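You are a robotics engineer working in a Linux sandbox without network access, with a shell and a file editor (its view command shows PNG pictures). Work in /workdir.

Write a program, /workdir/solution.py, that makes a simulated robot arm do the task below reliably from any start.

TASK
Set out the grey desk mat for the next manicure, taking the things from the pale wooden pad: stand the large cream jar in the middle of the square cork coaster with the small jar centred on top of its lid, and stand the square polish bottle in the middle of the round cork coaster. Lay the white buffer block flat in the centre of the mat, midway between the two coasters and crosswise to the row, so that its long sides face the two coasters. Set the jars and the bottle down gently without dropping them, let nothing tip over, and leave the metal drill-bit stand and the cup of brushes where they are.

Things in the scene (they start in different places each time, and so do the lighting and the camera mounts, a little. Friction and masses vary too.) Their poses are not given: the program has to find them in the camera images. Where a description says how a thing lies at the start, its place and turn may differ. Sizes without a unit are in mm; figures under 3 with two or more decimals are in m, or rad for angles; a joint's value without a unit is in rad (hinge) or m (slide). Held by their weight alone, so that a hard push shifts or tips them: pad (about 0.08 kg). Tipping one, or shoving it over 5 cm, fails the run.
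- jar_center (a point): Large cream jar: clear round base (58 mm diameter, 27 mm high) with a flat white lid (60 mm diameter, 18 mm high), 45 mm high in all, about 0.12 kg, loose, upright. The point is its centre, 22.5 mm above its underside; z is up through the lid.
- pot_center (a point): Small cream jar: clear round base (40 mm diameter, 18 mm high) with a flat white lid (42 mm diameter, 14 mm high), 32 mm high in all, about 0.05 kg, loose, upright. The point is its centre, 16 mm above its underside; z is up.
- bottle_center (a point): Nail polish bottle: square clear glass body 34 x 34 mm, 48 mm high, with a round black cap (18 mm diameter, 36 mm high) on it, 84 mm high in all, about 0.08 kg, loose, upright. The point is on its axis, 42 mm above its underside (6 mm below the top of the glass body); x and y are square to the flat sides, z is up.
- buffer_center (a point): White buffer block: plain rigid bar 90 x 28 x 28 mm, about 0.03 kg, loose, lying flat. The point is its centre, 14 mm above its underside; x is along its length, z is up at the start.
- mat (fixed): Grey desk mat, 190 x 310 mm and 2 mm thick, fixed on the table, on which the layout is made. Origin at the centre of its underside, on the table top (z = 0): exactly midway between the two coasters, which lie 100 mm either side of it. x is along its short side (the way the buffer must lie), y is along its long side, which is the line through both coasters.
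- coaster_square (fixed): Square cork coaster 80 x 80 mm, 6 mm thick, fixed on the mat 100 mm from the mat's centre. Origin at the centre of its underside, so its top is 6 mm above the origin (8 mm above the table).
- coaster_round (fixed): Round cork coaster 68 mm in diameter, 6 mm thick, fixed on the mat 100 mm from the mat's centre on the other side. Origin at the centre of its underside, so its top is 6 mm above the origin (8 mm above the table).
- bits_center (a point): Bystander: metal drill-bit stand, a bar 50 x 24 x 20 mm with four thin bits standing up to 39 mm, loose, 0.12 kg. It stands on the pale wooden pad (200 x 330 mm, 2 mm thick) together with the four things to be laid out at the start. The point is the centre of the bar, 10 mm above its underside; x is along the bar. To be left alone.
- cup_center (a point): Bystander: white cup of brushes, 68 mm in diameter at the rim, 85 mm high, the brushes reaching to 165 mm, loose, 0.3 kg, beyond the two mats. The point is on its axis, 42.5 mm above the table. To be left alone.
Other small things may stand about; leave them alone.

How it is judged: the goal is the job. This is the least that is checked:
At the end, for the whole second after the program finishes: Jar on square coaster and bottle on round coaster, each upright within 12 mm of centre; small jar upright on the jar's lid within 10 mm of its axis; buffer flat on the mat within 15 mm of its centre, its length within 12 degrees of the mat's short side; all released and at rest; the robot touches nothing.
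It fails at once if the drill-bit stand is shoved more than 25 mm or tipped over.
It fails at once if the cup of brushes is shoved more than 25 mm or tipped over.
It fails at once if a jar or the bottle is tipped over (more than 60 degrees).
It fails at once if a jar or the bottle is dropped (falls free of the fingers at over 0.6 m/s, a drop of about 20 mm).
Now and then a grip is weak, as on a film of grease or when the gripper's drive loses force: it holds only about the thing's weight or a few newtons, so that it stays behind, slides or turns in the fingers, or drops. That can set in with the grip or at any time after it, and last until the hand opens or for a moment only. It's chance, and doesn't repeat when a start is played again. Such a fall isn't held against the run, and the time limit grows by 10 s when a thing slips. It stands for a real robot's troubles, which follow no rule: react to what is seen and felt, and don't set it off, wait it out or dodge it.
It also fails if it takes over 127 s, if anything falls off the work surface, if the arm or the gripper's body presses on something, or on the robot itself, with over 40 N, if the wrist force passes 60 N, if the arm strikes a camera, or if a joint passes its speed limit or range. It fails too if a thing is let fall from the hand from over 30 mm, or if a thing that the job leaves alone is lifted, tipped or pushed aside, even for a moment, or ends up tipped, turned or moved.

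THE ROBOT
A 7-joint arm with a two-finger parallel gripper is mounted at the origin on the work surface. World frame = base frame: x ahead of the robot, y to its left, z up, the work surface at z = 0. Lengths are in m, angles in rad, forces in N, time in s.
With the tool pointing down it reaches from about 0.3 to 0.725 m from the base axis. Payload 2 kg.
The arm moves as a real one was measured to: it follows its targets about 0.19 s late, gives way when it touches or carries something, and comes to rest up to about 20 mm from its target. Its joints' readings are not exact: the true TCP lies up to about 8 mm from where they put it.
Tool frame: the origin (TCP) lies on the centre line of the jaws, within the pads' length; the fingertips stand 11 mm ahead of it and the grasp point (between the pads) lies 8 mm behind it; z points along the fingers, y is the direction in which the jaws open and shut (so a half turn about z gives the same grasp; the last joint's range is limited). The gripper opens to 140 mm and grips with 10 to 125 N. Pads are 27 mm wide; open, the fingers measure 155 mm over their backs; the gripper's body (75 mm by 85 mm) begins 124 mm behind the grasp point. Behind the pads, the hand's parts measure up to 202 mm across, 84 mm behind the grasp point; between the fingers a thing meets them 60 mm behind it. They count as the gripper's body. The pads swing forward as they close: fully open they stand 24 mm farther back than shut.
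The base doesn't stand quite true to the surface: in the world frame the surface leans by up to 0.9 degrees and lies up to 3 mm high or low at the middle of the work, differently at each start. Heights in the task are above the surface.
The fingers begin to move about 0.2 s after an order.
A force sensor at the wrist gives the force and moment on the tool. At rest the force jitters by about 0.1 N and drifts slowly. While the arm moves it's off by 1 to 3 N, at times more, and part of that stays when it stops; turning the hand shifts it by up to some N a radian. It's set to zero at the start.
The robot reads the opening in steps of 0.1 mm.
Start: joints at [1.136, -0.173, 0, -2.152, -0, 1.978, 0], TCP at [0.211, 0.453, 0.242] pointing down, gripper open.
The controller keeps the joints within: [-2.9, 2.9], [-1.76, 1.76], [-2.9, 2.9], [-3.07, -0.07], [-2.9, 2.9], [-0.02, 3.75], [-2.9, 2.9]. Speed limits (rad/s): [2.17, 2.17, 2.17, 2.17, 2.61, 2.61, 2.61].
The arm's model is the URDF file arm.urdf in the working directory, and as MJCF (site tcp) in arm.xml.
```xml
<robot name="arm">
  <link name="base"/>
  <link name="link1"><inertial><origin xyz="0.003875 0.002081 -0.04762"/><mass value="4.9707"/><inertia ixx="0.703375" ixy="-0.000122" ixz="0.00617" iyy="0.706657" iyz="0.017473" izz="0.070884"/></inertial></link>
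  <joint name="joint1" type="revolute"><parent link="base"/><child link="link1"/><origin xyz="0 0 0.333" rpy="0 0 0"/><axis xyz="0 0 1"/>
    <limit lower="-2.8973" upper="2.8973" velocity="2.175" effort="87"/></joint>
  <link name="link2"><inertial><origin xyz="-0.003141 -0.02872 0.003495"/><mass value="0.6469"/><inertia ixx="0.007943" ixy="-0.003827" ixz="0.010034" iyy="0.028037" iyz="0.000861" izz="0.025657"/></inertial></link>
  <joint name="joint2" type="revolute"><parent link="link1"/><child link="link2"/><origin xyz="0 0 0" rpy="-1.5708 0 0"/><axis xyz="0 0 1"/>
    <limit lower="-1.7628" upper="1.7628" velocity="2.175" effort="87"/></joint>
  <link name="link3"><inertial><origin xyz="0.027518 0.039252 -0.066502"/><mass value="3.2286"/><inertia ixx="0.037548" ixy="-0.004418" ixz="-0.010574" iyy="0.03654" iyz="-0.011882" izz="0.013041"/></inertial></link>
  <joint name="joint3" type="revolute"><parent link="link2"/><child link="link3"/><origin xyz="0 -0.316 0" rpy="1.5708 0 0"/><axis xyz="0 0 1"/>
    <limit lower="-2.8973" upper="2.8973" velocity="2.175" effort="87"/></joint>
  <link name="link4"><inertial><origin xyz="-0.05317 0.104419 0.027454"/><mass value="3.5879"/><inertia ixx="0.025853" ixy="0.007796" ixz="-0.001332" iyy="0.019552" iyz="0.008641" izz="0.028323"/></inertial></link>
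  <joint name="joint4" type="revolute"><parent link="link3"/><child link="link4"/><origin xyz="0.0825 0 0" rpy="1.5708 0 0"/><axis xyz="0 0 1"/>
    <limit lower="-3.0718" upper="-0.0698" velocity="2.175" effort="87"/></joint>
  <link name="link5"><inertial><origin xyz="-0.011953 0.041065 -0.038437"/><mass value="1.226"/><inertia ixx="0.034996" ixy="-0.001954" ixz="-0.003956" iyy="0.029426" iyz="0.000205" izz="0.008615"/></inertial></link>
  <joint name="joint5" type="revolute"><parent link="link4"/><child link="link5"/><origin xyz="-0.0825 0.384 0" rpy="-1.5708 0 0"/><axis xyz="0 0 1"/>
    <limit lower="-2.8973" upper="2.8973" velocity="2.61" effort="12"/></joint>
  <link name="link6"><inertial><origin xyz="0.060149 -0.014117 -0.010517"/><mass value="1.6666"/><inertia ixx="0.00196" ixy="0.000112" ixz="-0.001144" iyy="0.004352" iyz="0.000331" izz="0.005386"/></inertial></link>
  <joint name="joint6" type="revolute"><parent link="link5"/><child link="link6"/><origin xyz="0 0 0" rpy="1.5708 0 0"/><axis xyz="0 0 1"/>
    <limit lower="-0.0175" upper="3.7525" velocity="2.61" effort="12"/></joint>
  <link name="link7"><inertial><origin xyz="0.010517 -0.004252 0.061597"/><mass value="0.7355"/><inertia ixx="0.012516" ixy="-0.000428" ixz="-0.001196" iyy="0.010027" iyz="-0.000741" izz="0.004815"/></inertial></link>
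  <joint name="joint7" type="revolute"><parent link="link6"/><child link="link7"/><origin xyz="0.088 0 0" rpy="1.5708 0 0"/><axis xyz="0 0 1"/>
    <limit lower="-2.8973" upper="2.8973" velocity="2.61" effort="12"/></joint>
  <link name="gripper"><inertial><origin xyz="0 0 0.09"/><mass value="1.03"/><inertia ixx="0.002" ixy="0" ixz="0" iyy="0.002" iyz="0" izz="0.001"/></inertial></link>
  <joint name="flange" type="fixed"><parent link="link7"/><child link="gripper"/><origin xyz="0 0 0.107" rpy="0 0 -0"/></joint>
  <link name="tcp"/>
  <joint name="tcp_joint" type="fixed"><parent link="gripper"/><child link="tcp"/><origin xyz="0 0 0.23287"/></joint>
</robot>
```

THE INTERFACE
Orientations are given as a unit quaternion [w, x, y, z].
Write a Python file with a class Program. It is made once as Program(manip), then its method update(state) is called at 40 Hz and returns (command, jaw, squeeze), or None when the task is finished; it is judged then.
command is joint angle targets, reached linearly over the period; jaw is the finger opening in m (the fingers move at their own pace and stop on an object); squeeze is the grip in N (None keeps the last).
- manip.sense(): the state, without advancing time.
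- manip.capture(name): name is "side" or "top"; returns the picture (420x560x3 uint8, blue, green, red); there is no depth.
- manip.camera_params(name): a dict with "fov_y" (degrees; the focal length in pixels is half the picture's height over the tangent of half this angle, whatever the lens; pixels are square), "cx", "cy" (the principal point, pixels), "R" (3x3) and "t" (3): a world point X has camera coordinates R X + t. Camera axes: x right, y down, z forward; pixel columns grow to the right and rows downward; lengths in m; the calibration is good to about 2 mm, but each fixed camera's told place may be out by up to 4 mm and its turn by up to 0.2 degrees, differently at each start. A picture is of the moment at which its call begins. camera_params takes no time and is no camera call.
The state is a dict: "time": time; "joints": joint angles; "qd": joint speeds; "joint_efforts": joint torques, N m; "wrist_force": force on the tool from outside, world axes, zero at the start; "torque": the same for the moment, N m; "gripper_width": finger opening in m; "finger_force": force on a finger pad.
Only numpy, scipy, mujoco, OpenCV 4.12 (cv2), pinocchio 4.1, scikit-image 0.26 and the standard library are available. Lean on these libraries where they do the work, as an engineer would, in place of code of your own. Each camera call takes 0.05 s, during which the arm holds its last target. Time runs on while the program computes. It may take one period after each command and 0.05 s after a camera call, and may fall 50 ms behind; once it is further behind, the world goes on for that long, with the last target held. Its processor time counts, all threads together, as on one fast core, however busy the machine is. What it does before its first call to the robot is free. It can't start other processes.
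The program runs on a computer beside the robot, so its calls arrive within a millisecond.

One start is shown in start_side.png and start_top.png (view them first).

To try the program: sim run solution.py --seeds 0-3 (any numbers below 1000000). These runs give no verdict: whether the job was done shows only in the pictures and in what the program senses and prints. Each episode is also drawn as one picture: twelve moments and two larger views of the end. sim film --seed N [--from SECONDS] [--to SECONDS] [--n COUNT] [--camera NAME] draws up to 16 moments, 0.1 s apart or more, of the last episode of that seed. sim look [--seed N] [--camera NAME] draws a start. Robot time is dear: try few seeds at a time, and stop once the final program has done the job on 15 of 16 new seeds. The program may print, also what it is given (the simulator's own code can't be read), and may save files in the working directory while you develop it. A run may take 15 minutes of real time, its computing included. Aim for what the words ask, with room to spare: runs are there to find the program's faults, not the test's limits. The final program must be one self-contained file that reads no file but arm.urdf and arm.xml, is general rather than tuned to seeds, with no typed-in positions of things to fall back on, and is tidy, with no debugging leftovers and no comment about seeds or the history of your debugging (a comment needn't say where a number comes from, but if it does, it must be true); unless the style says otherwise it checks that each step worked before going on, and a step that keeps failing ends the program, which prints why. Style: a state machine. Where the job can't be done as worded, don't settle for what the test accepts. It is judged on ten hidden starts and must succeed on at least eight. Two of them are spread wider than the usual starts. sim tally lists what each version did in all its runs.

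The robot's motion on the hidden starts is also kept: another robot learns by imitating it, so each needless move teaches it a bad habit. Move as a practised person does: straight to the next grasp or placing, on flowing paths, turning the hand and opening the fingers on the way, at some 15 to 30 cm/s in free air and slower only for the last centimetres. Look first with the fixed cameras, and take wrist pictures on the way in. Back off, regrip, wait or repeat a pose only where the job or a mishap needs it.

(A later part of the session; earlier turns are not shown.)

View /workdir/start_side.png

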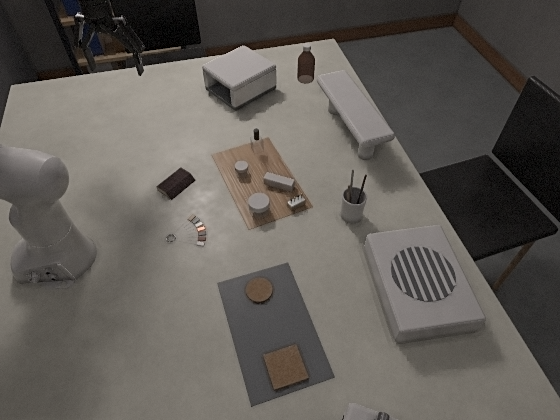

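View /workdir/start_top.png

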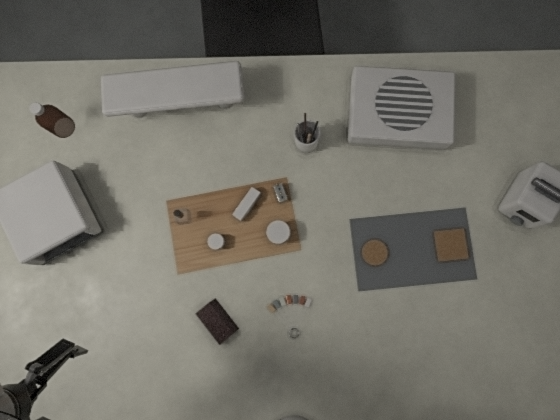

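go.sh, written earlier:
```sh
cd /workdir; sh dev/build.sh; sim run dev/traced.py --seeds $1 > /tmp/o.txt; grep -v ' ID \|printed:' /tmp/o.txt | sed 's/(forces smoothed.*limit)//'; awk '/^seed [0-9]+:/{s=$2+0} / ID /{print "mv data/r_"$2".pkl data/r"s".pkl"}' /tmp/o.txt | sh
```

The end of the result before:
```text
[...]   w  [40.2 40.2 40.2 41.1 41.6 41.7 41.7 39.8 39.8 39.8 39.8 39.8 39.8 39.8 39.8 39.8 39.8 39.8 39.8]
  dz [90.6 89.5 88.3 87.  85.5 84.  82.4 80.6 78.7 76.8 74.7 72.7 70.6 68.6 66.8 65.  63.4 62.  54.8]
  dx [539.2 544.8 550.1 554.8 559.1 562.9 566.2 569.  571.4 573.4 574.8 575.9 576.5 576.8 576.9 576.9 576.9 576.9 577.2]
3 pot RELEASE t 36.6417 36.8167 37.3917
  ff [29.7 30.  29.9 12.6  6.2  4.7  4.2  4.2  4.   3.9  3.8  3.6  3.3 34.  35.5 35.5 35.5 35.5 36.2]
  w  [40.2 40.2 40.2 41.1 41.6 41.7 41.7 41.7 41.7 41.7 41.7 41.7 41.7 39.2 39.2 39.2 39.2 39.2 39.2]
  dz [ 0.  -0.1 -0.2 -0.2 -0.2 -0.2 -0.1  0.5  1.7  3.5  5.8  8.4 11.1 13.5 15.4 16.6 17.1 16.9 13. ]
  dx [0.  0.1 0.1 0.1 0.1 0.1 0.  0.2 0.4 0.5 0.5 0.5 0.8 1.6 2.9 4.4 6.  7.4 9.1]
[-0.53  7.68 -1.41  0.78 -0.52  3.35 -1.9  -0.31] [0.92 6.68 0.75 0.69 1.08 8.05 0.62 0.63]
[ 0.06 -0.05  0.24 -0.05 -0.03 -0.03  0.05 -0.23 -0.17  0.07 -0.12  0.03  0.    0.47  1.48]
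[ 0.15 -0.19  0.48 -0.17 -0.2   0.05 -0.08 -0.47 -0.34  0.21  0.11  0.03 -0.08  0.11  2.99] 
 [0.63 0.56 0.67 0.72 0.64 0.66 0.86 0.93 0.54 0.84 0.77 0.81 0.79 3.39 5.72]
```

```bash
cd /workdir; python - <<'E'
import sys; sys.path.insert(0,'dev'); from sub import sub
sub('dev/p0_head.py',
('''    def cylinder(cls, diameter, low, high, x=0.0, y=0.0, **kind):
        a = np.linspace(0, 2 * np.pi, int(np.clip(diameter * 800, 20, 48)), endpoint=False)
        corners = np.c_[np.cos(a), np.sin(a)] * diameter / 2 + [x, y]
        return cls(corners, low, high, smooth=True, **kind)
''','''    def cylinder(cls, diameter, low, high, y=0.0, dark=False):
        """`diameter` may be a pair, along x and y, for an oval."""
        a = np.linspace(0, 2 * np.pi, int(np.clip(np.max(diameter) * 800, 20, 48)), endpoint=False)
        return cls(np.c_[np.cos(a), np.sin(a)] * diameter / 2 + [0, y], low, high, dark)
'''),
("low, high, smooth=False, dark=False):","low, high, dark=False):"),("self.smooth, self.dark = smooth, dark","self.dark = dark"),
("low, high, y=0.0, **kind):","low, high, y=0.0, dark=False):"),("+ [0, y], low, high, **kind)","+ [0, y], low, high, dark)"),
('''        A dark solid shows only its outline, which runs anticlockwise as seen from the eye.
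        A light one is known by the rim of its top.
        """
        top, tangents, side = self.rim(self.high)
        if not self.dark or self.high == self.low:
            return top, tangents
''','''        A light solid is known by the rim of its top. A dark one is known by its outline,
        anticlockwise as seen from the eye, less the top, which may shine.
        """
        if not self.dark or self.high == self.low:
            return self.rim(self.high)[:2]
'''),
('''        top[facing[side], 2] = self.low
''','''        points, tangents, side = self.rim(self.low)
        points, tangents = points[facing[side]], tangents[facing[side]]
'''),
("            top = np.r_[top, np.c_[np.tile(self.corners[i], (len(heights), 1)), heights]]","            points = np.r_[points, np.c_[np.tile(self.corners[i], (len(heights), 1)), heights]]"),
("(len(heights), 1))]\n        return top, tangents","(len(heights), 1))]\n        return points, tangents"),
("WRIST_CAP = Prism.cylinder(0.069, 0.0, 0.0, dark=True)     # the dark disc on top of the wrist","# The dark disc on top of the wrist, as fitted to pictures of the arm.\nWRIST_CAP = Prism.cylinder((0.072, 0.069), 0.0, 0.0, dark=True)"),
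("[0.0003, 0.0, 0.072]","[0.0, -0.0024, 0.072]"),("WRIST_CAP_TILT = 0.2","WRIST_CAP_TILT = 0.225"))
s=open('dev/p2_vision.py').read()
a=s.index('    def fit(self'); b=s.index('    def views(self')
s=s[:a]+'''    @staticmethod
    def snap(edges, pixels, normals, reach):
        """The shift in the picture that best lays an outline on a dark shape."""
        steps = np.arange(-reach, reach + 0.1, 0.5)
        shifts = np.stack(np.meshgrid(steps, steps), axis=-1).reshape(-1, 1, 2)
        outer = edges.picture.sample(pixels + shifts + 0.7 * normals).mean(axis=2)
        inner = edges.picture.sample(pixels + shifts - 1.3 * normals).mean(axis=2)
        return shifts[np.tanh(3 * (outer - inner) / (outer + 10)).mean(axis=1).argmax()]

    def slopes(self, measured, slots):
        """Derivatives of a function of the estimate by the entries in some slots."""
        now = measured(self.x)
        slopes = np.zeros((np.size(now), len(self.x)))
        for i in np.concatenate([self.slot[slot] for slot in slots]):
            nudged = self.x.copy()
            nudged[i] += 1e-4
            slopes[:, i] = (measured(nudged) - now) / 1e-4
        return slopes

    def fit(self, views, frame_of, slots, reaches, snap_reach, noise):
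        """Iterated Kalman update on the edges in some views; kept if enough of them agree.

        `reaches` are the pixels searched in each round, `noise` those of a whole outline.
        """
        x, slopes, shifts = self.x, [], []
        for edges in views:
            pixels, normals = self.draw(edges, frame_of(x), x)

            def across(x, edges=edges, normals=normals):
                rotation, origin = frame_of(x)
                moved = self.project(edges.picture, edges.points @ rotation.T + origin, x)
                return (moved * normals).sum(axis=1)

            slopes.append(self.slopes(across, (*slots, edges.picture.camera)))
            shifts.append(self.snap(edges, pixels, normals, snap_reach) if edges.dark else 0.0)
        slope, prior = np.vstack(slopes), np.linalg.inv(self.cov)
        for reach in reaches:
            misses, weights, agreed = [], [], []
            for edges, shift in zip(views, shifts):
                pixels, normals = self.draw(edges, frame_of(x), x)
                found, trust = self.measure(edges, pixels + shift, normals, reach)
                misses.append(found + (normals * shift).sum(axis=1))
                weights.append(trust / (1 + (3 * found / reach) ** 2)
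                               * 3 / (len(found) + 10) / noise ** 2)
                agreed.append(trust * (np.abs(found) < 0.8))
            weighted = slope.T * np.concatenate(weights)
            cov = np.linalg.inv(prior + weighted @ slope)
            x = self.x + cov @ weighted @ (np.concatenate(misses) + slope @ (x - self.x))
            shifts = [0.0] * len(views)
        self.dbg2 = np.concatenate(agreed).mean()
        if np.concatenate(agreed).mean() < self.LEAST_AGREEMENT:
            return False
        self.x, self.cov = x, (cov + cov.T) / 2
        return True

'''+s[b:]
a=s.index('    def find(self'); b=s.index('    def obstacles(self')
s=s[:a]+'''    def guess(self, name, pictures, centre, half, base, yaws=None):
        """The likeliest place in a window for a thing standing at a height, and its score."""
        thing = THINGS[name]
        if yaws is None:
            yaws = np.arange(0, np.pi, np.pi / 24) if thing.length else [0.0]
        grid = Grid(centre, np.add(half, max(thing.radius, thing.length / 2) + 0.006))
        maps = self.likeness(name, pictures, grid, base, yaws)
        places = grid.places()
        free = (np.abs(places - centre) <= half).all(axis=2) & (maps.max(axis=0) > 0.2)
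        for x, y, radius, low, high in self.obstacles(but=name):
            if high > base + 0.001 and low < base + thing.height - 0.001:
                free &= np.hypot(places[..., 0] - x, places[..., 1] - y) > radius
        points = np.c_[places.reshape(-1, 2), np.full(free.size, base + thing.mark.high)]
        for picture in pictures:
            cells = np.flatnonzero(free)
            free.flat[cells] = picture.sees(points[cells], self.robot(picture))
        maps[:, ~free] = 0.0
        k, row, column = np.unravel_index(maps.argmax(), maps.shape)
        self.dbg = maps.max()
        return np.r_[grid.place(row, column), yaws[k]], maps.max()

    def adopt(self, name, pictures, place, base, plausible=lambda: True):
        """Fit a thing near a guessed place; nothing changes unless the fit is good."""
        before = self.x.copy(), self.cov.copy(), dict(self.base)
        self.assume(name, place, base)
        if self.refine(name, pictures) and plausible():
            return True
        self.x, self.cov, self.base = before
        return False

'''+s[b:]
a=s.index('        for name in (*TO_MOVE, "bits"):')
s=s[:a]+'''        for name in (*TO_MOVE, "bits"):
            place, score = self.guess(name, pictures, pad[:2], half, SHEET)
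            if score < self.LEAST_LIKENESS:
                return THINGS[name].label
            if name == "bits":
                self.assume(name, place, SHEET)
            elif not self.adopt(name, pictures, place, SHEET):
                return THINGS[name].label
        place, score = self.guess("cup", pictures, self.WORK_CENTRE + [0.2, 0.0], [0.16, 0.45], 0.0)
        if score >= self.LEAST_LIKENESS:
            self.assume("cup", place, 0.0)
        return None

    # Learning the error of the joint readings.

    def sight_robot(self, picture):
        """Fit the fingers (from the side) or the wrist's cap (from above)."""
        if picture.camera == "side":
            part, marks, reach = self.kin.hand, finger_marks(picture.opening), 6.0
            balls = self.kin.balls(picture.joints, picture.opening)[0]
        else:
            part, marks, reach, balls = self.kin.wrist_cap, [WRIST_CAP], 10.0, np.zeros((0, 4))

        def frame_of(x):
            return part(picture.joints + x[self.slot["joints"]])

        edges, share = self.edges(picture, marks, frame_of(self.x), balls)
        return share > 0.8 and self.fit([edges], frame_of, ("joints",), (1.5, 1.5, 1.5), reach,
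                                        noise=0.35)

    def note_touch(self, gripped_at, touched_at, climb):
        """A firmly held thing has been set down `climb` higher than it was taken up."""
        def hand_climb(x):
            first, last = (self.kin.hand(q + x[self.slot["joints"]])[1]
                           for q in (gripped_at, touched_at))
            return last[2] - self.table_z(last[:2], x) - first[2] + self.table_z(first[:2], x)

        slope = self.slopes(hand_climb, ("joints", "table"))[0]
        miss, variance = climb - hand_climb(self.x), slope @ self.cov @ slope + 0.0008 ** 2
        if abs(miss) < 0.002 + 2 * np.sqrt(variance):
            gain = self.cov @ slope / variance
            self.x, self.cov = self.x + gain * miss, self.cov - np.outer(gain, gain) * variance


'''
open('dev/p2_vision.py','w').write(s)
sub('dev/p2_vision.py',("    EDGE_NOISE = 0.25       # pixels, for a whole outline\n    LEAST_LIKENESS = 0.3\n","    LEAST_LIKENESS, LEAST_AGREEMENT = 0.3, 0.45\n"),
("reaches=(2.0, 1.5, 1.5), least=0.45):","reaches=(2.0, 1.5, 1.5)):"),("reaches, least)","reaches, snap_reach=2.5, noise=0.25)"),
("np.linspace(mark.low + 0.004, mark.high - 0.004, 4)","np.linspace(mark.low + 0.002, mark.high - 0.008, 4)"),
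('''        normals /= np.linalg.norm(normals, axis=1, keepdims=True)
        return pixels, normals''','''        return pixels, normals / np.linalg.norm(normals, axis=1, keepdims=True)'''))

s=open('dev/p3_prog.py').read()
a=s.index('    def reach(self)'); b=s.index('    @staticmethod\n    def fail')
s=s[:a]+'''    def reach(self):
        name, thing, survey = self.name, THINGS[self.name], self.survey
        opening = thing.grip_width + self.REACH_GAP
        yaw = self.best_yaw(survey.place(name), survey.base[name], opening)

        def goal():
            return self.grip_pose(survey.place(name), survey.base[name], yaw)

        rise = self.way_out()
        out_z = self.pose[2] + rise
        arc = self.plan(goal(), rise, thing.height - thing.grip_height + 0.006, hand_posts(opening))
        looks = [(1.05, "top"), (0.8, "side")]
        if self.pose is self.home:
            looks.insert(0, (1.35, "side"))
        for left in self.follow(goal):
            if left < self.JAW_DELAY:
                self.move_jaw(thing.grip_width - self.PINCH)
            elif self.pose[2] >= out_z - 0.002:
                self.jaw = opening
            if looks and left < looks[0][0]:
                self.wanted = looks.pop(0)[1]
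            elif 0.5 < left < arc.arrival - 0.3:
                self.check_in_passing()
            if left < 0.6 and name == "pot" and "jar" in self.unchecked:
                yield from self.brake()
                return State.INSPECT
            if left < 0.6 and self.push() > self.KNOCK:
                print(f"{self.sensed['time']:.1f} s: a finger met something by the {thing.label}")
                self.jaw = opening
                yield from self.yield_to_contact()
                self.lost.add(name)
                return State.INSPECT
            yield
        return State.GRIP

    def grip(self):
        thing = THINGS[self.name]
        widths = deque([np.inf], maxlen=3)
        for _ in range(int(1.5 / PERIOD)):
            self.move_jaw(thing.grip_width - self.PINCH)
            widths.append(self.sensed["gripper_width"])
            if np.ptp(widths) < 0.0004 and self.sensed["finger_force"] > 0.5:
                fits = abs(widths[-1] - thing.grip_width) < self.PINCH / 2
                return State.CARRY if fits else State.RECOVER
            if self.empty():
                break
            yield
        return State.RECOVER

    def carry(self):
        name, thing, survey = self.name, THINGS[self.name], self.survey
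        yaw = self.best_yaw(*self.target(name), thing.grip_width + self.RELEASE_GAP)
        start, gripped_at = self.pose, np.array(self.sensed["joints"])

        def goal():
            """The fingers centre a thing across the jaws, but not along the pads."""
            rotation, position = self.kin.hand(gripped_at + survey.joint_error())
            error = position - self.grip_pose(survey.place(name), survey.base[name], yaw)[:3]
            place, base = self.target(name)
            along = turn(yaw)[:, 0] * (error @ rotation[:, 0])
            return self.grip_pose(place + along, base + error[2], yaw)

        self.plan(goal(), 0.008, 0.018, hand_posts(thing.grip_width, thing), carrying=True)
        looks = [(1.3, "top"), (1.05, "side")]
        slipped = False
        for left in self.follow(goal):
            self.move_jaw(thing.grip_width - self.PINCH)
            if self.empty():
                fell_at = self.hand_pose()[[0, 1, 3]]
                yield from self.brake()
                survey.assume(name, fell_at, self.target(name)[1])
                return State.RECOVER
            weak = self.sensed["finger_force"] < 0.6 * self.SQUEEZE
            if weak and not slipped:
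                print(f"{self.sensed['time']:.1f} s: the grip on the {thing.label} is weak")
                if np.linalg.norm((self.pose - start)[:3]) < 0.02 and left > 0.6:
                    return State.REGRIP
                slipped = True
            if looks and left < looks[0][0]:
                self.wanted = looks.pop(0)[1]
            hand = self.hand_pose() - goal()
            if slipped and left < 1.1:
                self.pace = max(self.pace - 0.04, 0.5) if hand[2] > 0.008 else 0.8
            if left < 1.0 and np.hypot(*hand[:2]) < 0.008:
                if self.push() > (1.8 if hand[2] < 0.007 else 4.0):
                    if not slipped:
                        survey.note_touch(gripped_at, self.sensed["joints"],
                                          self.target(name)[1] - survey.base[name])
                    break
                if weak and hand[2] < -0.003:   # it is down, but slides before it is felt
                    break
            yield
        return State.RELEASE

    def regrip(self):
        """Take the thing back down the way it came, open the hand and close it again."""
        self.tries[self.name] += 1
        start, pace = self.arc.at(0.0), self.pace
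        while self.clock > 0.0 and not (pace < 0 and self.push() > 4.0):
            yield
            if self.empty():
                return State.RECOVER
            pace = max(pace - 0.2, -0.8)
            self.clock += pace * PERIOD
            self.pose = self.arc.at(self.clock)
        if not (yield from self.let_go()):
            return self.fail("the fingers do not open")
        if self.tries[self.name] > self.MOST_TRIES:
            return self.fail(f"the grip on the {THINGS[self.name].label} keeps failing")
        if np.linalg.norm(self.pose - start) > 0.003:
            self.plan(start, 0.0, 0.0, hand_posts(self.jaw), carrying=False)
            for _ in self.follow(lambda: start):
                yield
        return State.GRIP

    def release(self):
        name = self.name
        if not (yield from self.let_go()):
            return self.fail("the fingers do not open")
        place, base = self.target(name)
        self.survey.assume(name, place, base)
        self.unchecked.add(name)
        return State.CHOOSE

    def recover(self):
        thing = THINGS[self.name]
        print(f"{self.sensed['time']:.1f} s: the {thing.label} is not in the hand")
        self.jaw = max(self.sensed["gripper_width"], thing.grip_width) + self.RELEASE_GAP
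        for _ in range(int(1.5 * self.JAW_DELAY / PERIOD)):
            yield
        self.lost.add(self.name)
        return State.INSPECT

    def inspect(self):
        survey = self.survey
        for last_look in (False, False, True):
            pose = self.home if last_look else self.viewpoint()
            self.plan(pose, self.way_out(), 0.0, hand_posts(self.jaw))
            for _ in self.follow(lambda: pose):
                yield
            pictures = self.both_pictures()
            self.lost.update(name for name in self.uncovered()
                             if name not in self.lost and not self.confirm(name, pictures))
            if "pot" in self.lost and not self.confirm("jar", pictures):
                self.lost.add("jar")
            self.unchecked.clear()
            balls = survey.robot(pictures[0])
            if last_look or all(p.sees(self.surroundings(), balls).all() for p in pictures):
                for name in TO_MOVE:
                    if name in self.lost and self.search(name, pictures):
                        self.lost.remove(name)
            self.sensed = self.manip.sense()
            if not self.lost:
                if not all(map(self.in_place, TO_MOVE)):
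                    return State.CHOOSE
                print("Done. Seen off centre:", ", ".join(
                    f"{THINGS[name].label} {1000 * self.offset(name)[0]:.1f} mm" for name in TO_MOVE))
                return State.DONE
        return self.fail("cannot find the " + " or the ".join(THINGS[n].label for n in self.lost)
                         + " standing upright")

'''+s[b:]
a=s.index('    def plan(self'); b=s.index('    def yield_to_contact')
s=s[:a]+'''    def plan(self, goal, rise, dip, posts, carrying=False):
        table = self.survey.table_z
        obstacles = self.survey.obstacles(but=self.name if carrying else None)
        obstacles[:, 3:] += table(obstacles[:, :2])[:, None]

        def lowest(xy):
            off = self.off_sheets(xy)
            height = np.select([off > 0.12, off > 0.0], self.CLUTTER_HEIGHTS, COASTER_TOP)
            return table(xy) + height + Arc.MARGIN - posts[:, 3].min()

        self.arc = Arc(self.pose, goal, rise, dip, posts, obstacles, lowest, touch=carrying)
        self.clock, self.pace, self.touching = 0.0, 1.0, False
        return self.arc

    def way_out(self):
        """How far to rise for the fingertips to clear what stands between or beside them."""
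        obstacles = self.survey.obstacles()
        near = np.hypot(*(obstacles[:, :2] - self.pose[:2]).T) < 0.03
        tips = self.pose[2] - fingertip_drop(0.0) - self.survey.table_z(self.pose[:2])
        return max(obstacles[near, 4].max(initial=0.03) + 0.006 - tips, 0.0)

    def follow(self, goal):
        """Advance along the arc, bent to the latest estimate of its goal; yields the time left."""
        shift = Glide(4)
        while True:
            self.pose = self.arc.at(self.clock) + shift(goal() - self.arc.goal)
            then = self.sensed["time"]
            yield self.arc.arrival - self.clock
            if self.clock >= self.arc.duration:
                return
            self.clock += self.pace * min(self.sensed["time"] - then, 4 * PERIOD)

    def brake(self):
        shift = self.pose - self.arc.at(self.clock)
        for pace in np.linspace(self.pace, 0, 12):
            yield
            self.clock += pace * PERIOD
            self.pose = self.arc.at(self.clock) + shift

    def let_go(self):
        """Stop pressing and open the fingers; returns whether they came free."""
        opening = THINGS[self.name].grip_width + self.RELEASE_GAP
        settling = self.yield_to_contact()
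        self.jaw = self.sensed["gripper_width"]
        for _ in range(int(2.0 / PERIOD)):
            next(settling, None)
            self.move_jaw(opening)
            if self.sensed["gripper_width"] > opening - self.RELEASE_GAP / 2:
                self.jaw = opening
                return True
            yield
        return False

'''+s[b:]
a=s.index('    def find_again(self'); b=s.index('        steps = np.array(list(itertools.product((0.0, -0.07')
s=s[:a]+'''    def uncovered(self):
        """The things to check by sight: under the small jar, the large one's rim is hidden."""
        stacked = self.in_place("pot")
        return [name for name in TO_MOVE if not (name == "jar" and stacked)]

    def confirm(self, name, pictures):
        """Whether a thing is seen where it is thought to be, or within its tolerance."""
        survey = self.survey
        expected, base = survey.place(name), survey.base[name]
        pictures = [p for p in pictures if p.sees(self.outline(name), survey.robot(p)).mean() > 0.9]
        if not pictures:
            return False
        yaws = expected[2] + np.radians([-12, -6, 0, 6, 12]) if THINGS[name].length else None
        place, score = survey.guess(name, pictures, expected[:2], 0.016, base, yaws)

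        def plausible():
            return self.in_place(name) or np.hypot(*(survey.place(name) - expected)[:2]) < 0.004

        return score >= survey.LEAST_LIKENESS and survey.adopt(name, pictures, place, base, plausible)

    def search(self, name, pictures):
        """Find a thing that is not where it should be, on whatever it has come to rest."""
        survey = self.survey
        last_seen = survey.place(name)[:2]
        hidden = {other: survey.base.pop(other) for other in self.lost}
        place, score = survey.guess(name, pictures, last_seen, 0.22, (SHEET + COASTER_TOP) / 2)
        guesses = [(score, place, self.floor_under(place[:2]))]
        if name == "pot" and "jar" in survey.base:
            base = survey.base["jar"] + THINGS["jar"].height
            place, score = survey.guess(name, pictures, survey.place("jar")[:2], 0.03, base)
            guesses.append((score, place, base))
        survey.base.update(hidden)
        score, place, base = max(guesses, key=lambda guess: guess[0])
        return score >= 1.5 * survey.LEAST_LIKENESS and survey.adopt(name, pictures, place, base)

    def floor_under(self, xy):
        """The height of a thing's underside there; on a coaster's edge it stands in between."""
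        to_coaster = min(np.hypot(*(self.target(name)[0][:2] - xy)) for name in ("jar", "bottle"))
        if to_coaster < 0.065:
            return COASTER_TOP if to_coaster < 0.034 else (SHEET + COASTER_TOP) / 2
        return SHEET if self.off_sheets(xy) < 0.0 else 0.0

    def surroundings(self):
        """Points round the places where things were lost."""
        return np.reshape([np.r_[self.survey.place(name)[:2] + corner, 0.03] for name in self.lost
                           for corner in itertools.product((-0.05, 0.05), repeat=2)], (-1, 3))

    def viewpoint(self):
        """The nearest raised pose that leaves what is lost to both cameras, the rest to one."""
        spots = self.surroundings()
        outlines = [self.outline(name) for name in self.uncovered() if name not in self.lost]
'''+s[b:]
open('dev/p3_prog.py','w').write(s)
sub('dev/p3_prog.py',
("    RELEASE = auto()\n","    RELEASE = auto()\n    REGRIP = auto()     # the grip went weak as the lift began\n"),
("    CLUTTER_HEIGHT = 0.035      # allowed for unknown small things off the pad and the mat\n","    CLUTTER_HEIGHTS = (0.13, 0.035)     # allowed for unknown things far from and near the sheets\n    KNOCK = 9.0\n"),
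('{"jar": 0.007, "pot": 0.006, "bottle": 0.007, "buffer": 0.008}','{"jar": 0.007, "pot": 0.0065, "bottle": 0.008, "buffer": 0.009}'),
("        self.origin = None          # its place and height before the grip\n",""),
("        self.lost = {}              # things out of the hand, and where to look for them\n","        self.lost = set()           # not where the survey has them\n"),
("        self.jaw = 0.14\n","        self.arc, self.clock, self.pace = None, 0.0, 1.0\n        self.jaw = 0.14\n"),
('''    def holding(self):
        return abs(self.sensed["gripper_width"] - THINGS[self.name].grip_width) < self.PINCH / 2
''','''    def empty(self):
        """Whether the fingers have closed to their order without meeting the thing."""
        return self.sensed["gripper_width"] < THINGS[self.name].grip_width - self.PINCH + 0.002
'''),("if self.find_again(name, [picture]):","if self.confirm(name, [picture]):"),
(", hand_posts(self.jaw), carrying=False)",", hand_posts(self.jaw))"),("deque([np.inf], maxlen=3)","deque([1.0], maxlen=3)"))
E
cat > dev/end.py <<'E'
exec(open('dev/tv.py').read().split("if __name__")[0])
ims=[]
for s in sys.argv[1:]:
    log,pics=pickle.load(open(f'data/r{s}.pkl','rb')); PP=[Picture(n,im,P,st) for n,st,im,P in pics]
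    S=Survey(kin);S.find_scene(PP[:2]); ok=[S.sight_robot(p) for p in PP[2:]]; print(s,sum(ok),len(ok),'dq',S.joint_error()*1e3,'table',S.x[S.slot['table']]*1e3)
    m=S.place('mat'); T={'jar':(.1,.008),'pot':(.1,.053),'bottle':(-.1,.008),'buffer':(0,.002)}
    for n in T: S.forget(n)
    for n,(a,b) in T.items():
        g=m+turn(m[2])[:,1]*a; o=''; x=g
        rel=[l for l in log if l['state']=='RELEASE' and l['name']==n]
        if not rel: continue
        R,p=kin.hand(rel[-1]['st']['joints']+S.joint_error()); o+=' hand %s'%((p-g)[:2]*1e3); t1=rel[-1]['st']['time']
        t2=min([l['st']['time'] for l in log if l['state']=='RELEASE' and l['name']=='pot']+[999])-2 if n=='jar' else 999
        for cam in('top','side'):
          r=[];bad=0
          for p,(_,st,_,_) in zip(PP,pics):
            S.assume(n,g,b)
            if p.camera!=cam or not t1<st['time']<t2 or not p.sees(THINGS[n].mark.rim(THINGS[n].mark.high)[0]*[1.2,1.2,1]@S.frame(n)[0].T+S.frame(n)[1],S.robot(p)).all(): continue
            keep=S.x.copy(),S.cov.copy(); pl,sc=S.guess(n,[p],g[:2],.016,b)
            if sc>.3 and S.adopt(n,[p],pl,b): x=S.place(n); r.append(np.r_[(x-g)[:2]*1e3,sc*10,S.dbg2*10])
            else: bad+=1
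            S.x,S.cov=keep
          o+='  %s n%d bad%d '%(cam,len(r),bad)+(str(np.median(r,0))+' ptp %.1f'%np.ptp(r,axis=0)[:2].max() if r else '')
        S.assume(n,x,b); print('   %-6s'%n,o)
    ims.append(np.hstack([overlay(S,p,[],m[:2],65,3) for p in PP[-2:]]))
ims+=[ims[0]*0]*(len(ims)%2)
cv2.imwrite('pics/v0.png',np.vstack([np.hstack(ims[i:i+2]) for i in range(0,len(ims),2)]))
E
python dev/end.py 0 1 2 3
cat > dev/ti.py <<'E'
exec(open('dev/tv.py').read().split("if __name__")[0])
import glob
f0=Survey.adopt; R={}
def f(s,n,*a,**k):
    r=f0(s,n,*a,**k); R.setdefault(n,[]).append((s.dbg,s.dbg2)); return r
Survey.adopt=f
print([Survey(kin).find_scene(load(s)) for s in range(24)])
for n in R: print(n,np.round(np.min(R[n],0),2).tolist())
E
python dev/ti.py
```

```text
0 22 22 dq [ 2.6  3.1  3.7 -2.5  1.6 -2.2 -0.5] table [ 0.7 -1.3  8. ]
   jar     hand [0.4 2.7]  top n6 bad0 [-1.8 -0.4  9.8 10. ] ptp 0.1  side n2 bad0 [-2.3 -0.1  5.4  7.7] ptp 1.3
   pot     hand [1.  1.4]  top n0 bad0   side n1 bad0 [0.8 3.4 7.8 9.4] ptp 0.0
   bottle  hand [1.4 1. ]  top n3 bad0 [3.  1.9 8.5 9.6] ptp 0.2  side n2 bad0 [1.9 2.2 9.7 8.9] ptp 0.1
   buffer  hand [1.  1.3]  top n6 bad0 [ 2.5  1.3  9.1 10. ] ptp 0.1  side n2 bad0 [ 3.1  1.3  8.7 10. ] ptp 0.1
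1 26 26 dq [ 3.8  1.4  3.9 -3.3  1.2 -2.8 -0.7] table [-2.1 -6.   3.4]
   jar     hand [1. 2.]  top n1 bad0 [-0.2  2.3  9.7  9.8] ptp 0.0  side n2 bad0 [ 0.1  2.4  9.6 10. ] ptp 0.0
   pot     hand [2.3 3.7]  top n5 bad0 [2.5 4.7 8.9 8.8] ptp 0.2  side n6 bad0 [2.6 4.8 9.3 9.7] ptp 0.1
   bottle  hand [1.3 2. ]  top n0 bad0   side n1 bad0 [-0.   2.7 12.8 10. ] ptp 0.0
   buffer  hand [1.6 3.1]  top n5 bad0 [ 0.9  4.4  9.3 10. ] ptp 0.0  side n8 bad0 [ 1.2  3.9  9.1 10. ] ptp 0.1
2 31 38 dq [ 3.2  1.3  5.6 -2.8  2.3 -2.6 -1. ] table [-0.4  1.   3.2]
   jar     hand [0.8 1.8]  top n1 bad1 [-0.2 -2.7  9.4  9.2] ptp 0.0  side n2 bad0 [-2.  -8.6  6.5  7.4] ptp 17.0
   pot     hand [ 1.7 -1.5]  top n11 bad0 [ 2.6 -1.8  7.5  6.4] ptp 2.6  side n10 bad0 [2.9 0.9 9.3 9.7] ptp 0.5
   bottle  hand [-0.2  1.2]  top n1 bad0 [-1.6  1.5  7.4  9.6] ptp 0.0  side n3 bad0 [-1.   5.8  9.   8.2] ptp 0.3
   buffer  hand [1.5 1.4]  top n13 bad1 [ 0.3  1.2  9.  10. ] ptp 0.2  side n10 bad0 [1.3 3.4 7.2 8.1] ptp 3.0
3 45 46 dq [ 1.9  0.7  5.1 -3.1  2.1 -4.4 -2.1] table [-2.2  5.6  2.6]
   jar     hand [2.9 2.6]  top n1 bad0 [2.7 2.9 9.6 9.8] ptp 0.0  side n2 bad0 [2.7 2.2 7.5 8.9] ptp 0.1
   pot     hand [5.3 5.5]  top n0 bad0   side n1 bad0 [4.1 5.4 8.2 9.4] ptp 0.0
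   bottle  hand [2.7 3.8]  top n16 bad0 [ 3.   4.6  8.9 10. ] ptp 0.5  side n22 bad0 [ 3.   5.7  9.6 10. ] ptp 0.2
   buffer  hand [3.1 2.6]  top n4 bad0 [3.1 4.1 8.9 5.6] ptp 1.7  side n19 bad0 [ 2.9  2.5  8.4 10. ] ptp 0.4
[None, None, None, None, None, None, None, None, None, None, None, None, None, None, None, None, None, None, None, None, None, None, None, None]
jar [0.7200000286102295, 0.800000011920929]
pot [0.7200000286102295, 0.8299999833106995]
bottle [0.5, 0.8500000238418579]
buffer [0.6700000166893005, 0.800000011920929]
```

```bash
cd /workdir; python - <<'E'
import sys; sys.path.insert(0,'dev'); from sub import sub
sub('dev/p3_prog.py',('''        for name in sorted(self.unchecked)[:1]:
            if self.confirm(name, [picture]):
                self.unchecked.remove(name)
''','''        names = sorted(self.unchecked)[:1]
        if not names and picture.camera == "top" and self.in_place("jar") and not self.in_place("pot"):
            names = ["jar"]     # the small jar is aimed at it, and it is best measured from above
        for name in names:
            if self.confirm(name, [picture]):
                self.unchecked.discard(name)
'''))
E
sh dev/go.sh 2-7; python dev/end.py 2 3 4 5 6 7; python dev/wk.py 2 3 4 5 6 7
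```

View /workdir/pics/v0.png

```text
seed 2: ran (30.76 s, 0.43 s of it while the program computed)
  peaks : {'wrist_N': 6.0, 'joint_speed': 0.31}
    Done. Seen off centre: large jar 1.9 mm, small jar 3.2 mm, polish bottle 1.3 mm, buffer 1.1 mm
    jar@7.0 dz2.7 F4.4 | buffer@13.9 dz1.9 F2.5 | pot@19.9 dz1.5 F2.0 | bottle@27.9 dz1.8 F1.8 | INSPECT@28.3 yaw 1.1 pics 24
seed 3: ran (32.58 s, 0.58 s of it while the program computed)
  peaks : {'wrist_N': 5.12, 'joint_speed': 0.41}
    Done. Seen off centre: large jar 2.4 mm, small jar 3.6 mm, polish bottle 4.1 mm, buffer 2.7 mm
    bottle@7.3 dz0.5 F1.9 | buffer@14.8 dz1.1 F5.3 | jar@21.9 dz2.2 F2.0 | pot@29.6 dz0.1 F2.2 | INSPECT@29.9 yaw 0.5 pics 24
seed 4: ran (28.94 s, 0.42 s of it while the program computed)
  peaks : {'wrist_N': 7.27, 'joint_speed': 0.4}
    Done. Seen off centre: large jar 3.0 mm, small jar 3.8 mm, polish bottle 1.6 mm, buffer 2.3 mm
    buffer@7.9 dz1.3 F5.8 | jar@13.6 dz1.6 F3.7 | pot@20.2 dz0.8 F2.4 | bottle@26.1 dz0.9 F2.7 | INSPECT@26.4 yaw 0.4 pics 24
seed 5: ran (35.67 s, 0.52 s of it while the program computed)
  peaks : {'wrist_N': 5.18, 'joint_speed': 0.39}
    Done. Seen off centre: large jar 2.2 mm, small jar 2.1 mm, polish bottle 2.9 mm, buffer 0.6 mm
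    bottle@7.1 dz1.4 F3.2 | buffer@15.6 dz1.4 F3.6 | jar@24.4 dz1.0 F3.0 | pot@31.3 dz1.5 F2.1 | INSPECT@31.7 yaw 0.6 pics 26
seed 6: ran (29.41 s, 0.43 s of it while the program computed)
  peaks : {'wrist_N': 6.77, 'joint_speed': 0.34}
    Done. Seen off centre: large jar 3.0 mm, small jar 3.3 mm, polish bottle 1.9 mm, buffer 2.2 mm
    buffer@8.0 dz1.5 F2.7 | jar@13.0 dz2.0 F3.2 | INSPECT@15.1 | pot@20.1 dz1.8 F2.6 | bottle@26.6 dz1.2 F2.0 | INSPECT@26.9 yaw 0.2 pics 27
seed 7: ran (27.6 s, 0.38 s of it while the program computed)
  peaks : {'wrist_N': 5.13, 'joint_speed': 0.51}
    Done. Seen off centre: large jar 2.4 mm, small jar 4.0 mm, polish bottle 3.6 mm, buffer 1.8 mm
    buffer@6.8 dz1.2 F3.1 | bottle@13.1 dz1.5 F3.5 | jar@18.7 dz2.1 F2.8 | pot@24.6 dz1.6 F1.9 | INSPECT@25.0 yaw 0.0 pics 24
seed 2 drawn, picture: /workdir/pics/film_36_2.png
seed 3 drawn, picture: /workdir/pics/film_36_3.png
seed 4 drawn, picture: /workdir/pics/film_36_4.png
seed 5 drawn, picture: /workdir/pics/film_36_5.png
seed 6 drawn, picture: /workdir/pics/film_36_6.png
seed 7 drawn, picture: /workdir/pics/film_36_7.png
6 run
2 21 22 dq [ 3.5  1.1  5.  -2.6  2.2 -2.5 -0.6] table [-0.6  1.3  2.6]
   jar     hand [ 1.2 -0.3]  top n1 bad0 [ 0.9 -2.5  9.4  9.2] ptp 0.0  side n3 bad0 [ 1.  -0.7  6.3  9. ] ptp 16.7
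   pot     hand [ 2.9 -2.6]  top n3 bad0 [ 4.5 -2.8  7.7  6.6] ptp 1.3  side n2 bad0 [ 4.  -0.4  9.   9.1] ptp 0.2
   bottle  hand [ 1.1 -0.7]  top n0 bad0   side n1 bad0 [1.4 3.  9.1 8.5] ptp 0.0
   buffer  hand [ 2.  -0.5]  top n5 bad1 [ 1.1 -0.5  8.5 10. ] ptp 0.1  side n2 bad0 [2.4 1.8 7.7 9.1] ptp 1.7
3 21 22 dq [ 2.2  1.6  4.5 -2.6  1.4 -3.6 -1. ] table [-1.8  5.3  2. ]
   jar     hand [2.2 0.8]  top n1 bad0 [ 1.7  1.2  9.7 10. ] ptp 0.0  side n2 bad0 [2.  0.9 7.5 8.8] ptp 0.3
   pot     hand [4.5 1.5]  top n0 bad0   side n1 bad0 [5.  2.3 7.9 9.1] ptp 0.0
   bottle  hand [1.3 2.1]  top n7 bad0 [ 1.9  2.7  8.7 10. ] ptp 0.3  side n10 bad0 [ 1.8  3.8  8.6 10. ] ptp 0.2
   buffer  hand [2.1 0.6]  top n4 bad0 [2.6 2.9 8.6 6.7] ptp 2.2  side n7 bad0 [ 2.3  1.1  8.2 10. ] ptp 0.4
4 21 22 dq [ 2.4  2.3  3.8 -3.9  1.5 -1.6 -0.5] table [ 0.7 -0.1 -0.6]
   jar     hand [ 1.9 -0.3]  top n1 bad1 [ 3.1 -0.7  9.8 10. ] ptp 0.0  side n0 bad0 
   pot     hand [ 5.  -0.8]  top n1 bad0 [6.9 0.3 7.1 6.6] ptp 0.0  side n4 bad0 [6.8 1.6 9.6 9.4] ptp 0.2
   bottle  hand [0.4 0.1]  top n0 bad0   side n1 bad0 [ 1.3  1.8 10.3  9.6] ptp 0.0
   buffer  hand [1.9 0.6]  top n6 bad0 [ 1.4  1.2  9.2 10. ] ptp 0.9  side n5 bad0 [3.7 2.1 6.5 9.2] ptp 0.3
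5 22 24 dq [ 2.6  1.4  4.3 -3.2  4.  -2.2 -1.4] table [-0.6 -0.5 14. ]
   jar     hand [1.8 0.2]  top n1 bad0 [0.6 1.8 9.7 9.6] ptp 0.0  side n2 bad0 [1.  1.1 8.  8.9] ptp 0.0
   pot     hand [3.5 1.5]  top n1 bad1 [3.  3.2 9.3 7.9] ptp 0.0  side n1 bad0 [2.2 3.5 4.9 6.1] ptp 0.0
   bottle  hand [1.3 2.3]  top n5 bad0 [ 0.7  1.8  7.8 10. ] ptp 0.2  side n11 bad0 [ 0.8  2.8  8.7 10. ] ptp 0.2
   buffer  hand [ 1.7 -0.1]  top n4 bad0 [-0.1  0.7  9.   6.5] ptp 0.1  side n8 bad0 [ 0.5  0.5  9.1 10. ] ptp 0.1
6 25 25 dq [ 4.2  0.8  4.3 -3.3 -0.4 -1.4 -0.4] table [ 1.6 -1.5  2.2]
   jar     hand [ 1.8 -0.9]  top n2 bad0 [ 2.5 -2.2  9.8 10. ] ptp 0.0  side n2 bad0 [ 3.  -0.4  9.5 10. ] ptp 0.0
   pot     hand [ 4.6 -2.8]  top n1 bad1 [ 7.  -1.6  8.8  7.8] ptp 0.0  side n4 bad0 [ 5.5 -1.8  9.2 10. ] ptp 0.1
   bottle  hand [ 0.8 -0.4]  top n0 bad0   side n1 bad0 [ 2.   1.3 14.2 10. ] ptp 0.0
   buffer  hand [ 1.4 -0.4]  top n7 bad0 [ 1.8 -1.3  8.5 10. ] ptp 2.0  side n5 bad0 [ 2.7 -0.5  8.7 10. ] ptp 0.2
7 21 22 dq [ 4.   0.4  4.5 -4.1  0.6 -0.4 -0.7] table [ 0.6  3.3 11.2]
   jar     hand [2.1 0.4]  top n1 bad0 [1.4 1.9 9.5 9.6] ptp 0.0  side n2 bad0 [1.7 2.1 6.9 8.5] ptp 0.4
   pot     hand [4.2 2. ]  top n0 bad0   side n1 bad0 [4.3 4.7 5.4 6.7] ptp 0.0
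   bottle  hand [1.6 0.1]  top n5 bad0 [ 3.   1.4  8.  10. ] ptp 0.3  side n7 bad0 [ 3.   2.4  9.  10. ] ptp 0.2
   buffer  hand [1.7 0.3]  top n4 bad0 [0.6 2.4 8.6 8.1] ptp 0.8  side n8 bad0 [ 0.5  1.7  8.7 10. ] ptp 0.3
```

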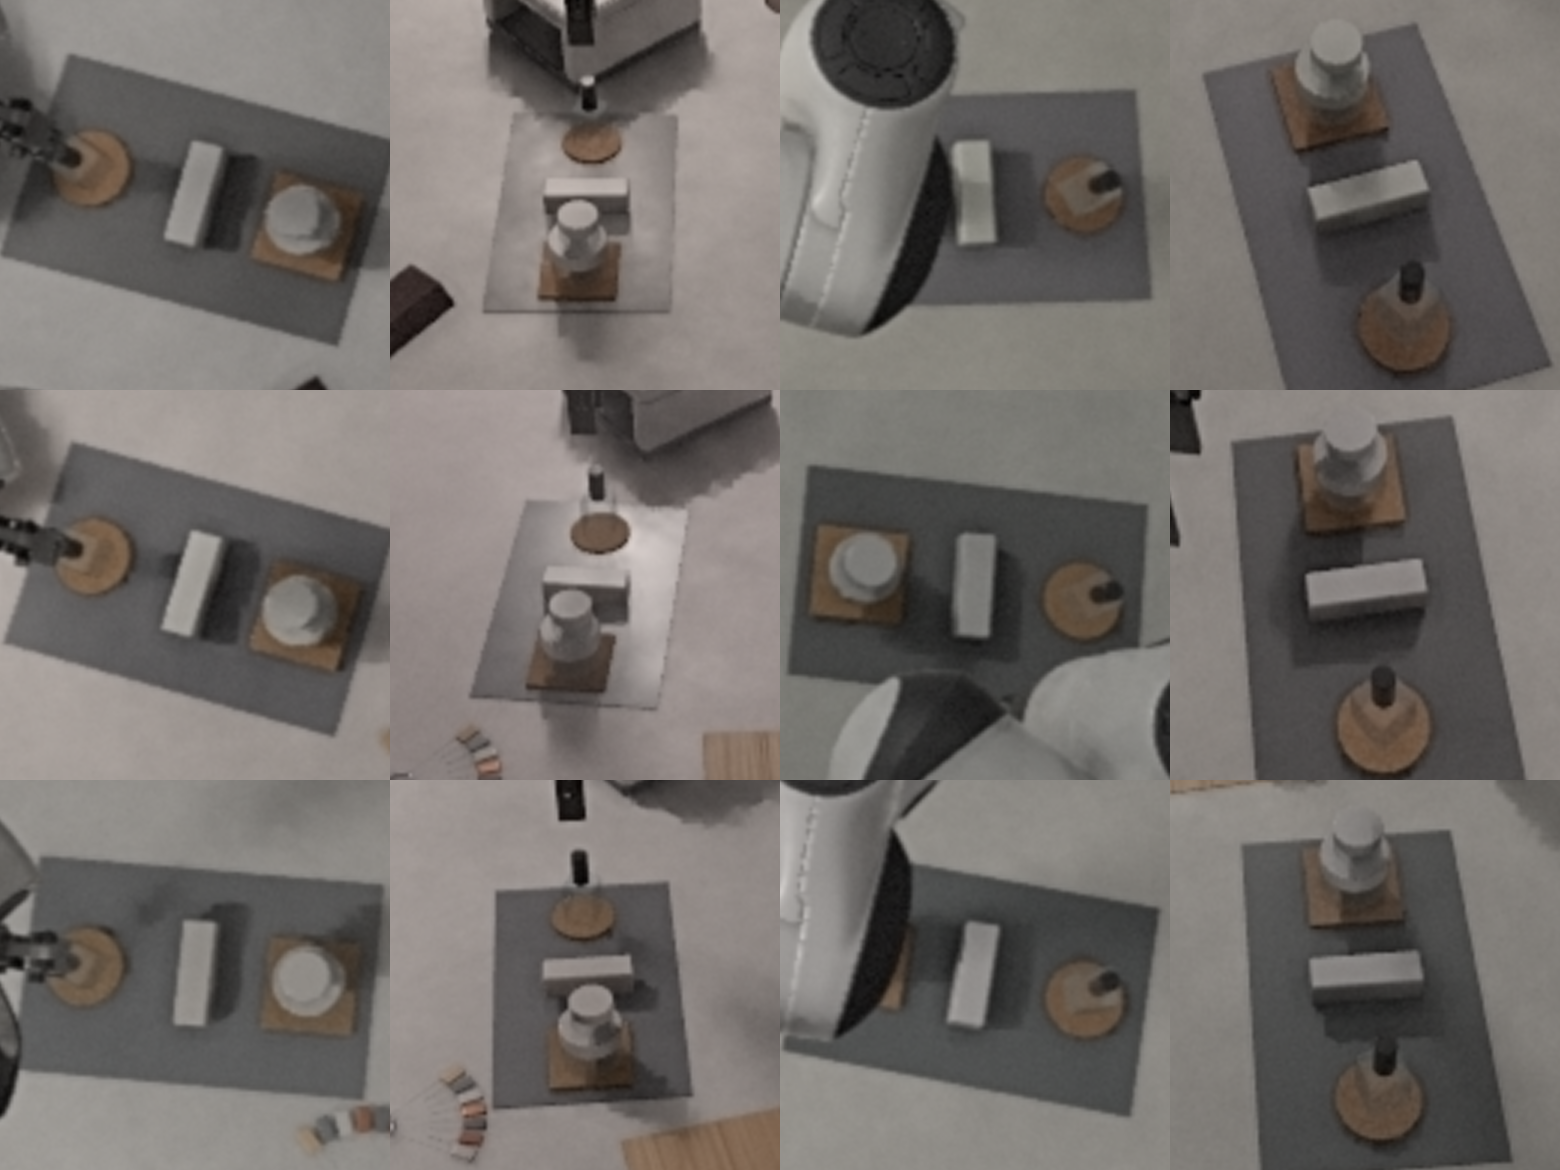

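```bash
cd /workdir; cat > dev/d6.py <<'E'
exec(open('dev/tv.py').read().split("if __name__")[0])
log,pics=pickle.load(open('data/r6.pkl','rb')); ims=[]
for n,st,im,P in pics:
    if 13<st['time']<17: print(n,st['time']); ims.append(im)
ims+=[ims[0]*0]*(-len(ims)%3)
cv2.imwrite('pics/v0.png',np.vstack([np.hstack(ims[i:i+3]) for i in range(0,len(ims),3)]))
E
python dev/d6.py
cat > dev/ts2.py <<'E'
exec(open('dev/ts.py').read().split("def run")[0])
def run(**k):
    q=np.array([1.136,-.174,0,-2.155,0,1.9786,0]); P=Plant(q,**k); sv=Servo(kin); pose=np.r_[kin.hand(q)[1],1.136]; E=[[],[]]; mx=0; osc=0
    for i,w in enumerate(W+W[1:]):
        touch=i%2==1
        arc=Arc(pose,np.array(w),.03*(i>0),.02,hand_posts(.08),np.zeros((0,5)),lambda xy:np.full(len(xy),.06),touch); t0=P.D.time; pic=[arc.arrival-.9,arc.arrival-1.15]; done=False
        while P.D.time-t0<arc.duration+.5:
            if pic and P.D.time-t0>pic[-1]: pic.pop(); P.step(P.c,50)
            st=P.state(); t=st['time']-t0; pose=arc.at(t); q=kin.solve(turn(pose[3]),pose[:3],q)
            c=sv.command(q,st,True,.05*bool(pic and t+.025>pic[-1])); R,p=kin.hand(st['joints']); e=(p-arc.at(t-sv.LEAD)[:3])*1e3; P.step(c); mx=max(mx,abs(e).max())
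            if t>arc.arrival+(.05 if touch else .3) and not done: E[touch].append(e); done=True
            if t>arc.duration+.35: osc=max(osc,np.linalg.norm(kin.jacobian(q)[:3]@P.D.qvel))
    return np.r_[np.sqrt(np.mean(np.square(E[0]),0)),np.sqrt(np.mean(np.square(E[1]),0)),mx,osc*1e3]
F=Servo.FRICTION/.85
base=dict(GAIN=.5,RATE_GAIN=.4,SUM_GAIN=2.,UNSTICK=5.,CREEP=.02,LEAD=.095,FRICTION=F*.85)
for ch in [{},{'FRICTION':F},{'GAIN':.9,'RATE_GAIN':.6},{'UNSTICK':10},{'SUM_GAIN':4},{'SUM_GAIN':1},{'CREEP':.01},{'FRICTION':F*.95,'UNSTICK':8,'CREEP':.012,'GAIN':.7,'RATE_GAIN':.6}]:
    for k,v in {**base,**ch}.items(): setattr(Servo,k,v)
    print(list(ch)); [print('    ',run(**k)) for k in (dict(mass=.16),dict(mass=0.1,fs=.75,delay=.08),dict(mass=.2,fs=1.25,delay=.06))]
E
python dev/ts2.py; python dev/a3.py 5 | tail -7;  python dev/a3.py 6 | tail -7
```

View /workdir/pics/v0.png

```text
top 14.3667
side 14.6167
top 16.1917
side 16.2417
top 16.4667
side 16.7167
[]
     [0.56 0.35 0.94 0.96 0.64 0.36 3.8  1.08]
     [0.65 0.27 0.28 0.57 0.48 0.18 3.98 1.47]
     [0.89 0.98 1.4  1.14 0.81 0.58 3.84 3.26]
['FRICTION']
     [0.56 0.53 0.77 0.92 0.67 0.31 3.64 0.75]
     [0.48 0.46 0.42 0.49 0.54 0.16 4.36 0.71]
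     [0.91 1.   1.45 1.16 0.87 0.48 4.55 4.25]
['GAIN', 'RATE_GAIN']
     [0.44 0.32 0.75 0.72 0.38 0.33 3.68 1.19]
     [0.52 0.26 0.56 0.42 0.39 0.13 4.24 1.44]
     [0.66 0.94 1.03 0.88 0.68 0.58 3.51 2.5 ]
['UNSTICK']
     [0.45 0.16 0.87 0.84 0.44 0.37 3.66 1.52]
     [0.34 0.26 0.57 0.36 0.32 0.22 4.21 1.7 ]
     [0.81 0.74 1.03 0.92 0.56 0.54 3.92 5.48]
['SUM_GAIN']
     [0.7  0.4  1.09 0.72 0.45 0.3  4.03 5.26]
     [0.71 0.48 0.56 0.38 0.47 0.35 4.86 5.58]
     [0.71 0.44 0.97 0.84 0.3  0.31 4.25 5.53]
['SUM_GAIN']
     [0.43 0.28 0.81 0.97 0.47 0.47 3.49 0.46]
     [0.51 0.22 0.27 0.59 0.35 0.13 4.05 0.2 ]
     [0.79 1.34 1.27 1.12 1.19 0.84 3.19 1.57]
['CREEP']
     [0.48 0.28 0.83 0.7  0.46 0.33 3.53 1.7 ]
     [0.47 0.21 0.2  0.29 0.27 0.14 4.03 0.8 ]
     [0.73 0.78 1.02 0.89 0.59 0.54 3.72 3.56]
['FRICTION', 'UNSTICK', 'CREEP', 'GAIN', 'RATE_GAIN']
     [0.32 0.25 0.56 0.5  0.28 0.19 3.17 0.42]
     [ 0.42  0.5   0.37  0.25  0.25  0.19  4.16 11.64]
     [0.62 0.73 0.81 0.73 0.53 0.46 3.63 4.73]
0 [ 0.95  0.01 -0.19  0.  ] 0.16126387109706097
1 [1.09 0.27 0.09 2.41] 0.40460259690796224
2 [0. 0. 0. 0.] nan
3 [ 0.78 -0.06 -1.17  5.05] 0.2564726581046803
4 [0. 0. 0. 0.] nan
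5 [ 0.74 -0.    0.05  0.  ] 0.07531730461147461
6 [0.31 0.03 0.   0.  ] 0.018900432715931594
0 [0.93 0.1  0.07 0.  ] 0.15153507519638548
1 [1.03 0.61 0.31 2.26] 0.31981577266417643
2 [0. 0. 0. 0.] nan
3 [ 0.76 -0.15  1.09 -0.12] 0.16926975540567937
4 [  0.18 -35.27  -0.18   0.  ] 8.326672684688674e-17
5 [0.74 0.01 0.04 0.  ] 0.074662174230457
6 [0.31 0.03 0.   0.  ] 0.01903677461090743
numpy/_core/_methods.py:222: RuntimeWarning: Degrees of freedom <= 0 for slice
  ret = _var(a, axis=axis, dtype=dtype, out=out, ddof=ddof,
numpy/_core/_methods.py:180: RuntimeWarning: invalid value encountered in divide
  arrmean = um.true_divide(arrmean, div, out=arrmean,
numpy/_core/_methods.py:214: RuntimeWarning: invalid value encountered in scalar divide
  ret = ret.dtype.type(ret / rcount)
numpy/_core/_methods.py:222: RuntimeWarning: Degrees of freedom <= 0 for slice
  ret = _var(a, axis=axis, dtype=dtype, out=out, ddof=ddof,
numpy/_core/_methods.py:180: RuntimeWarning: invalid value encountered in divide
  arrmean = um.true_divide(arrmean, div, out=arrmean,
numpy/_core/_methods.py:214: RuntimeWarning: invalid value encountered in scalar divide
  ret = ret.dtype.type(ret / rcount)
```

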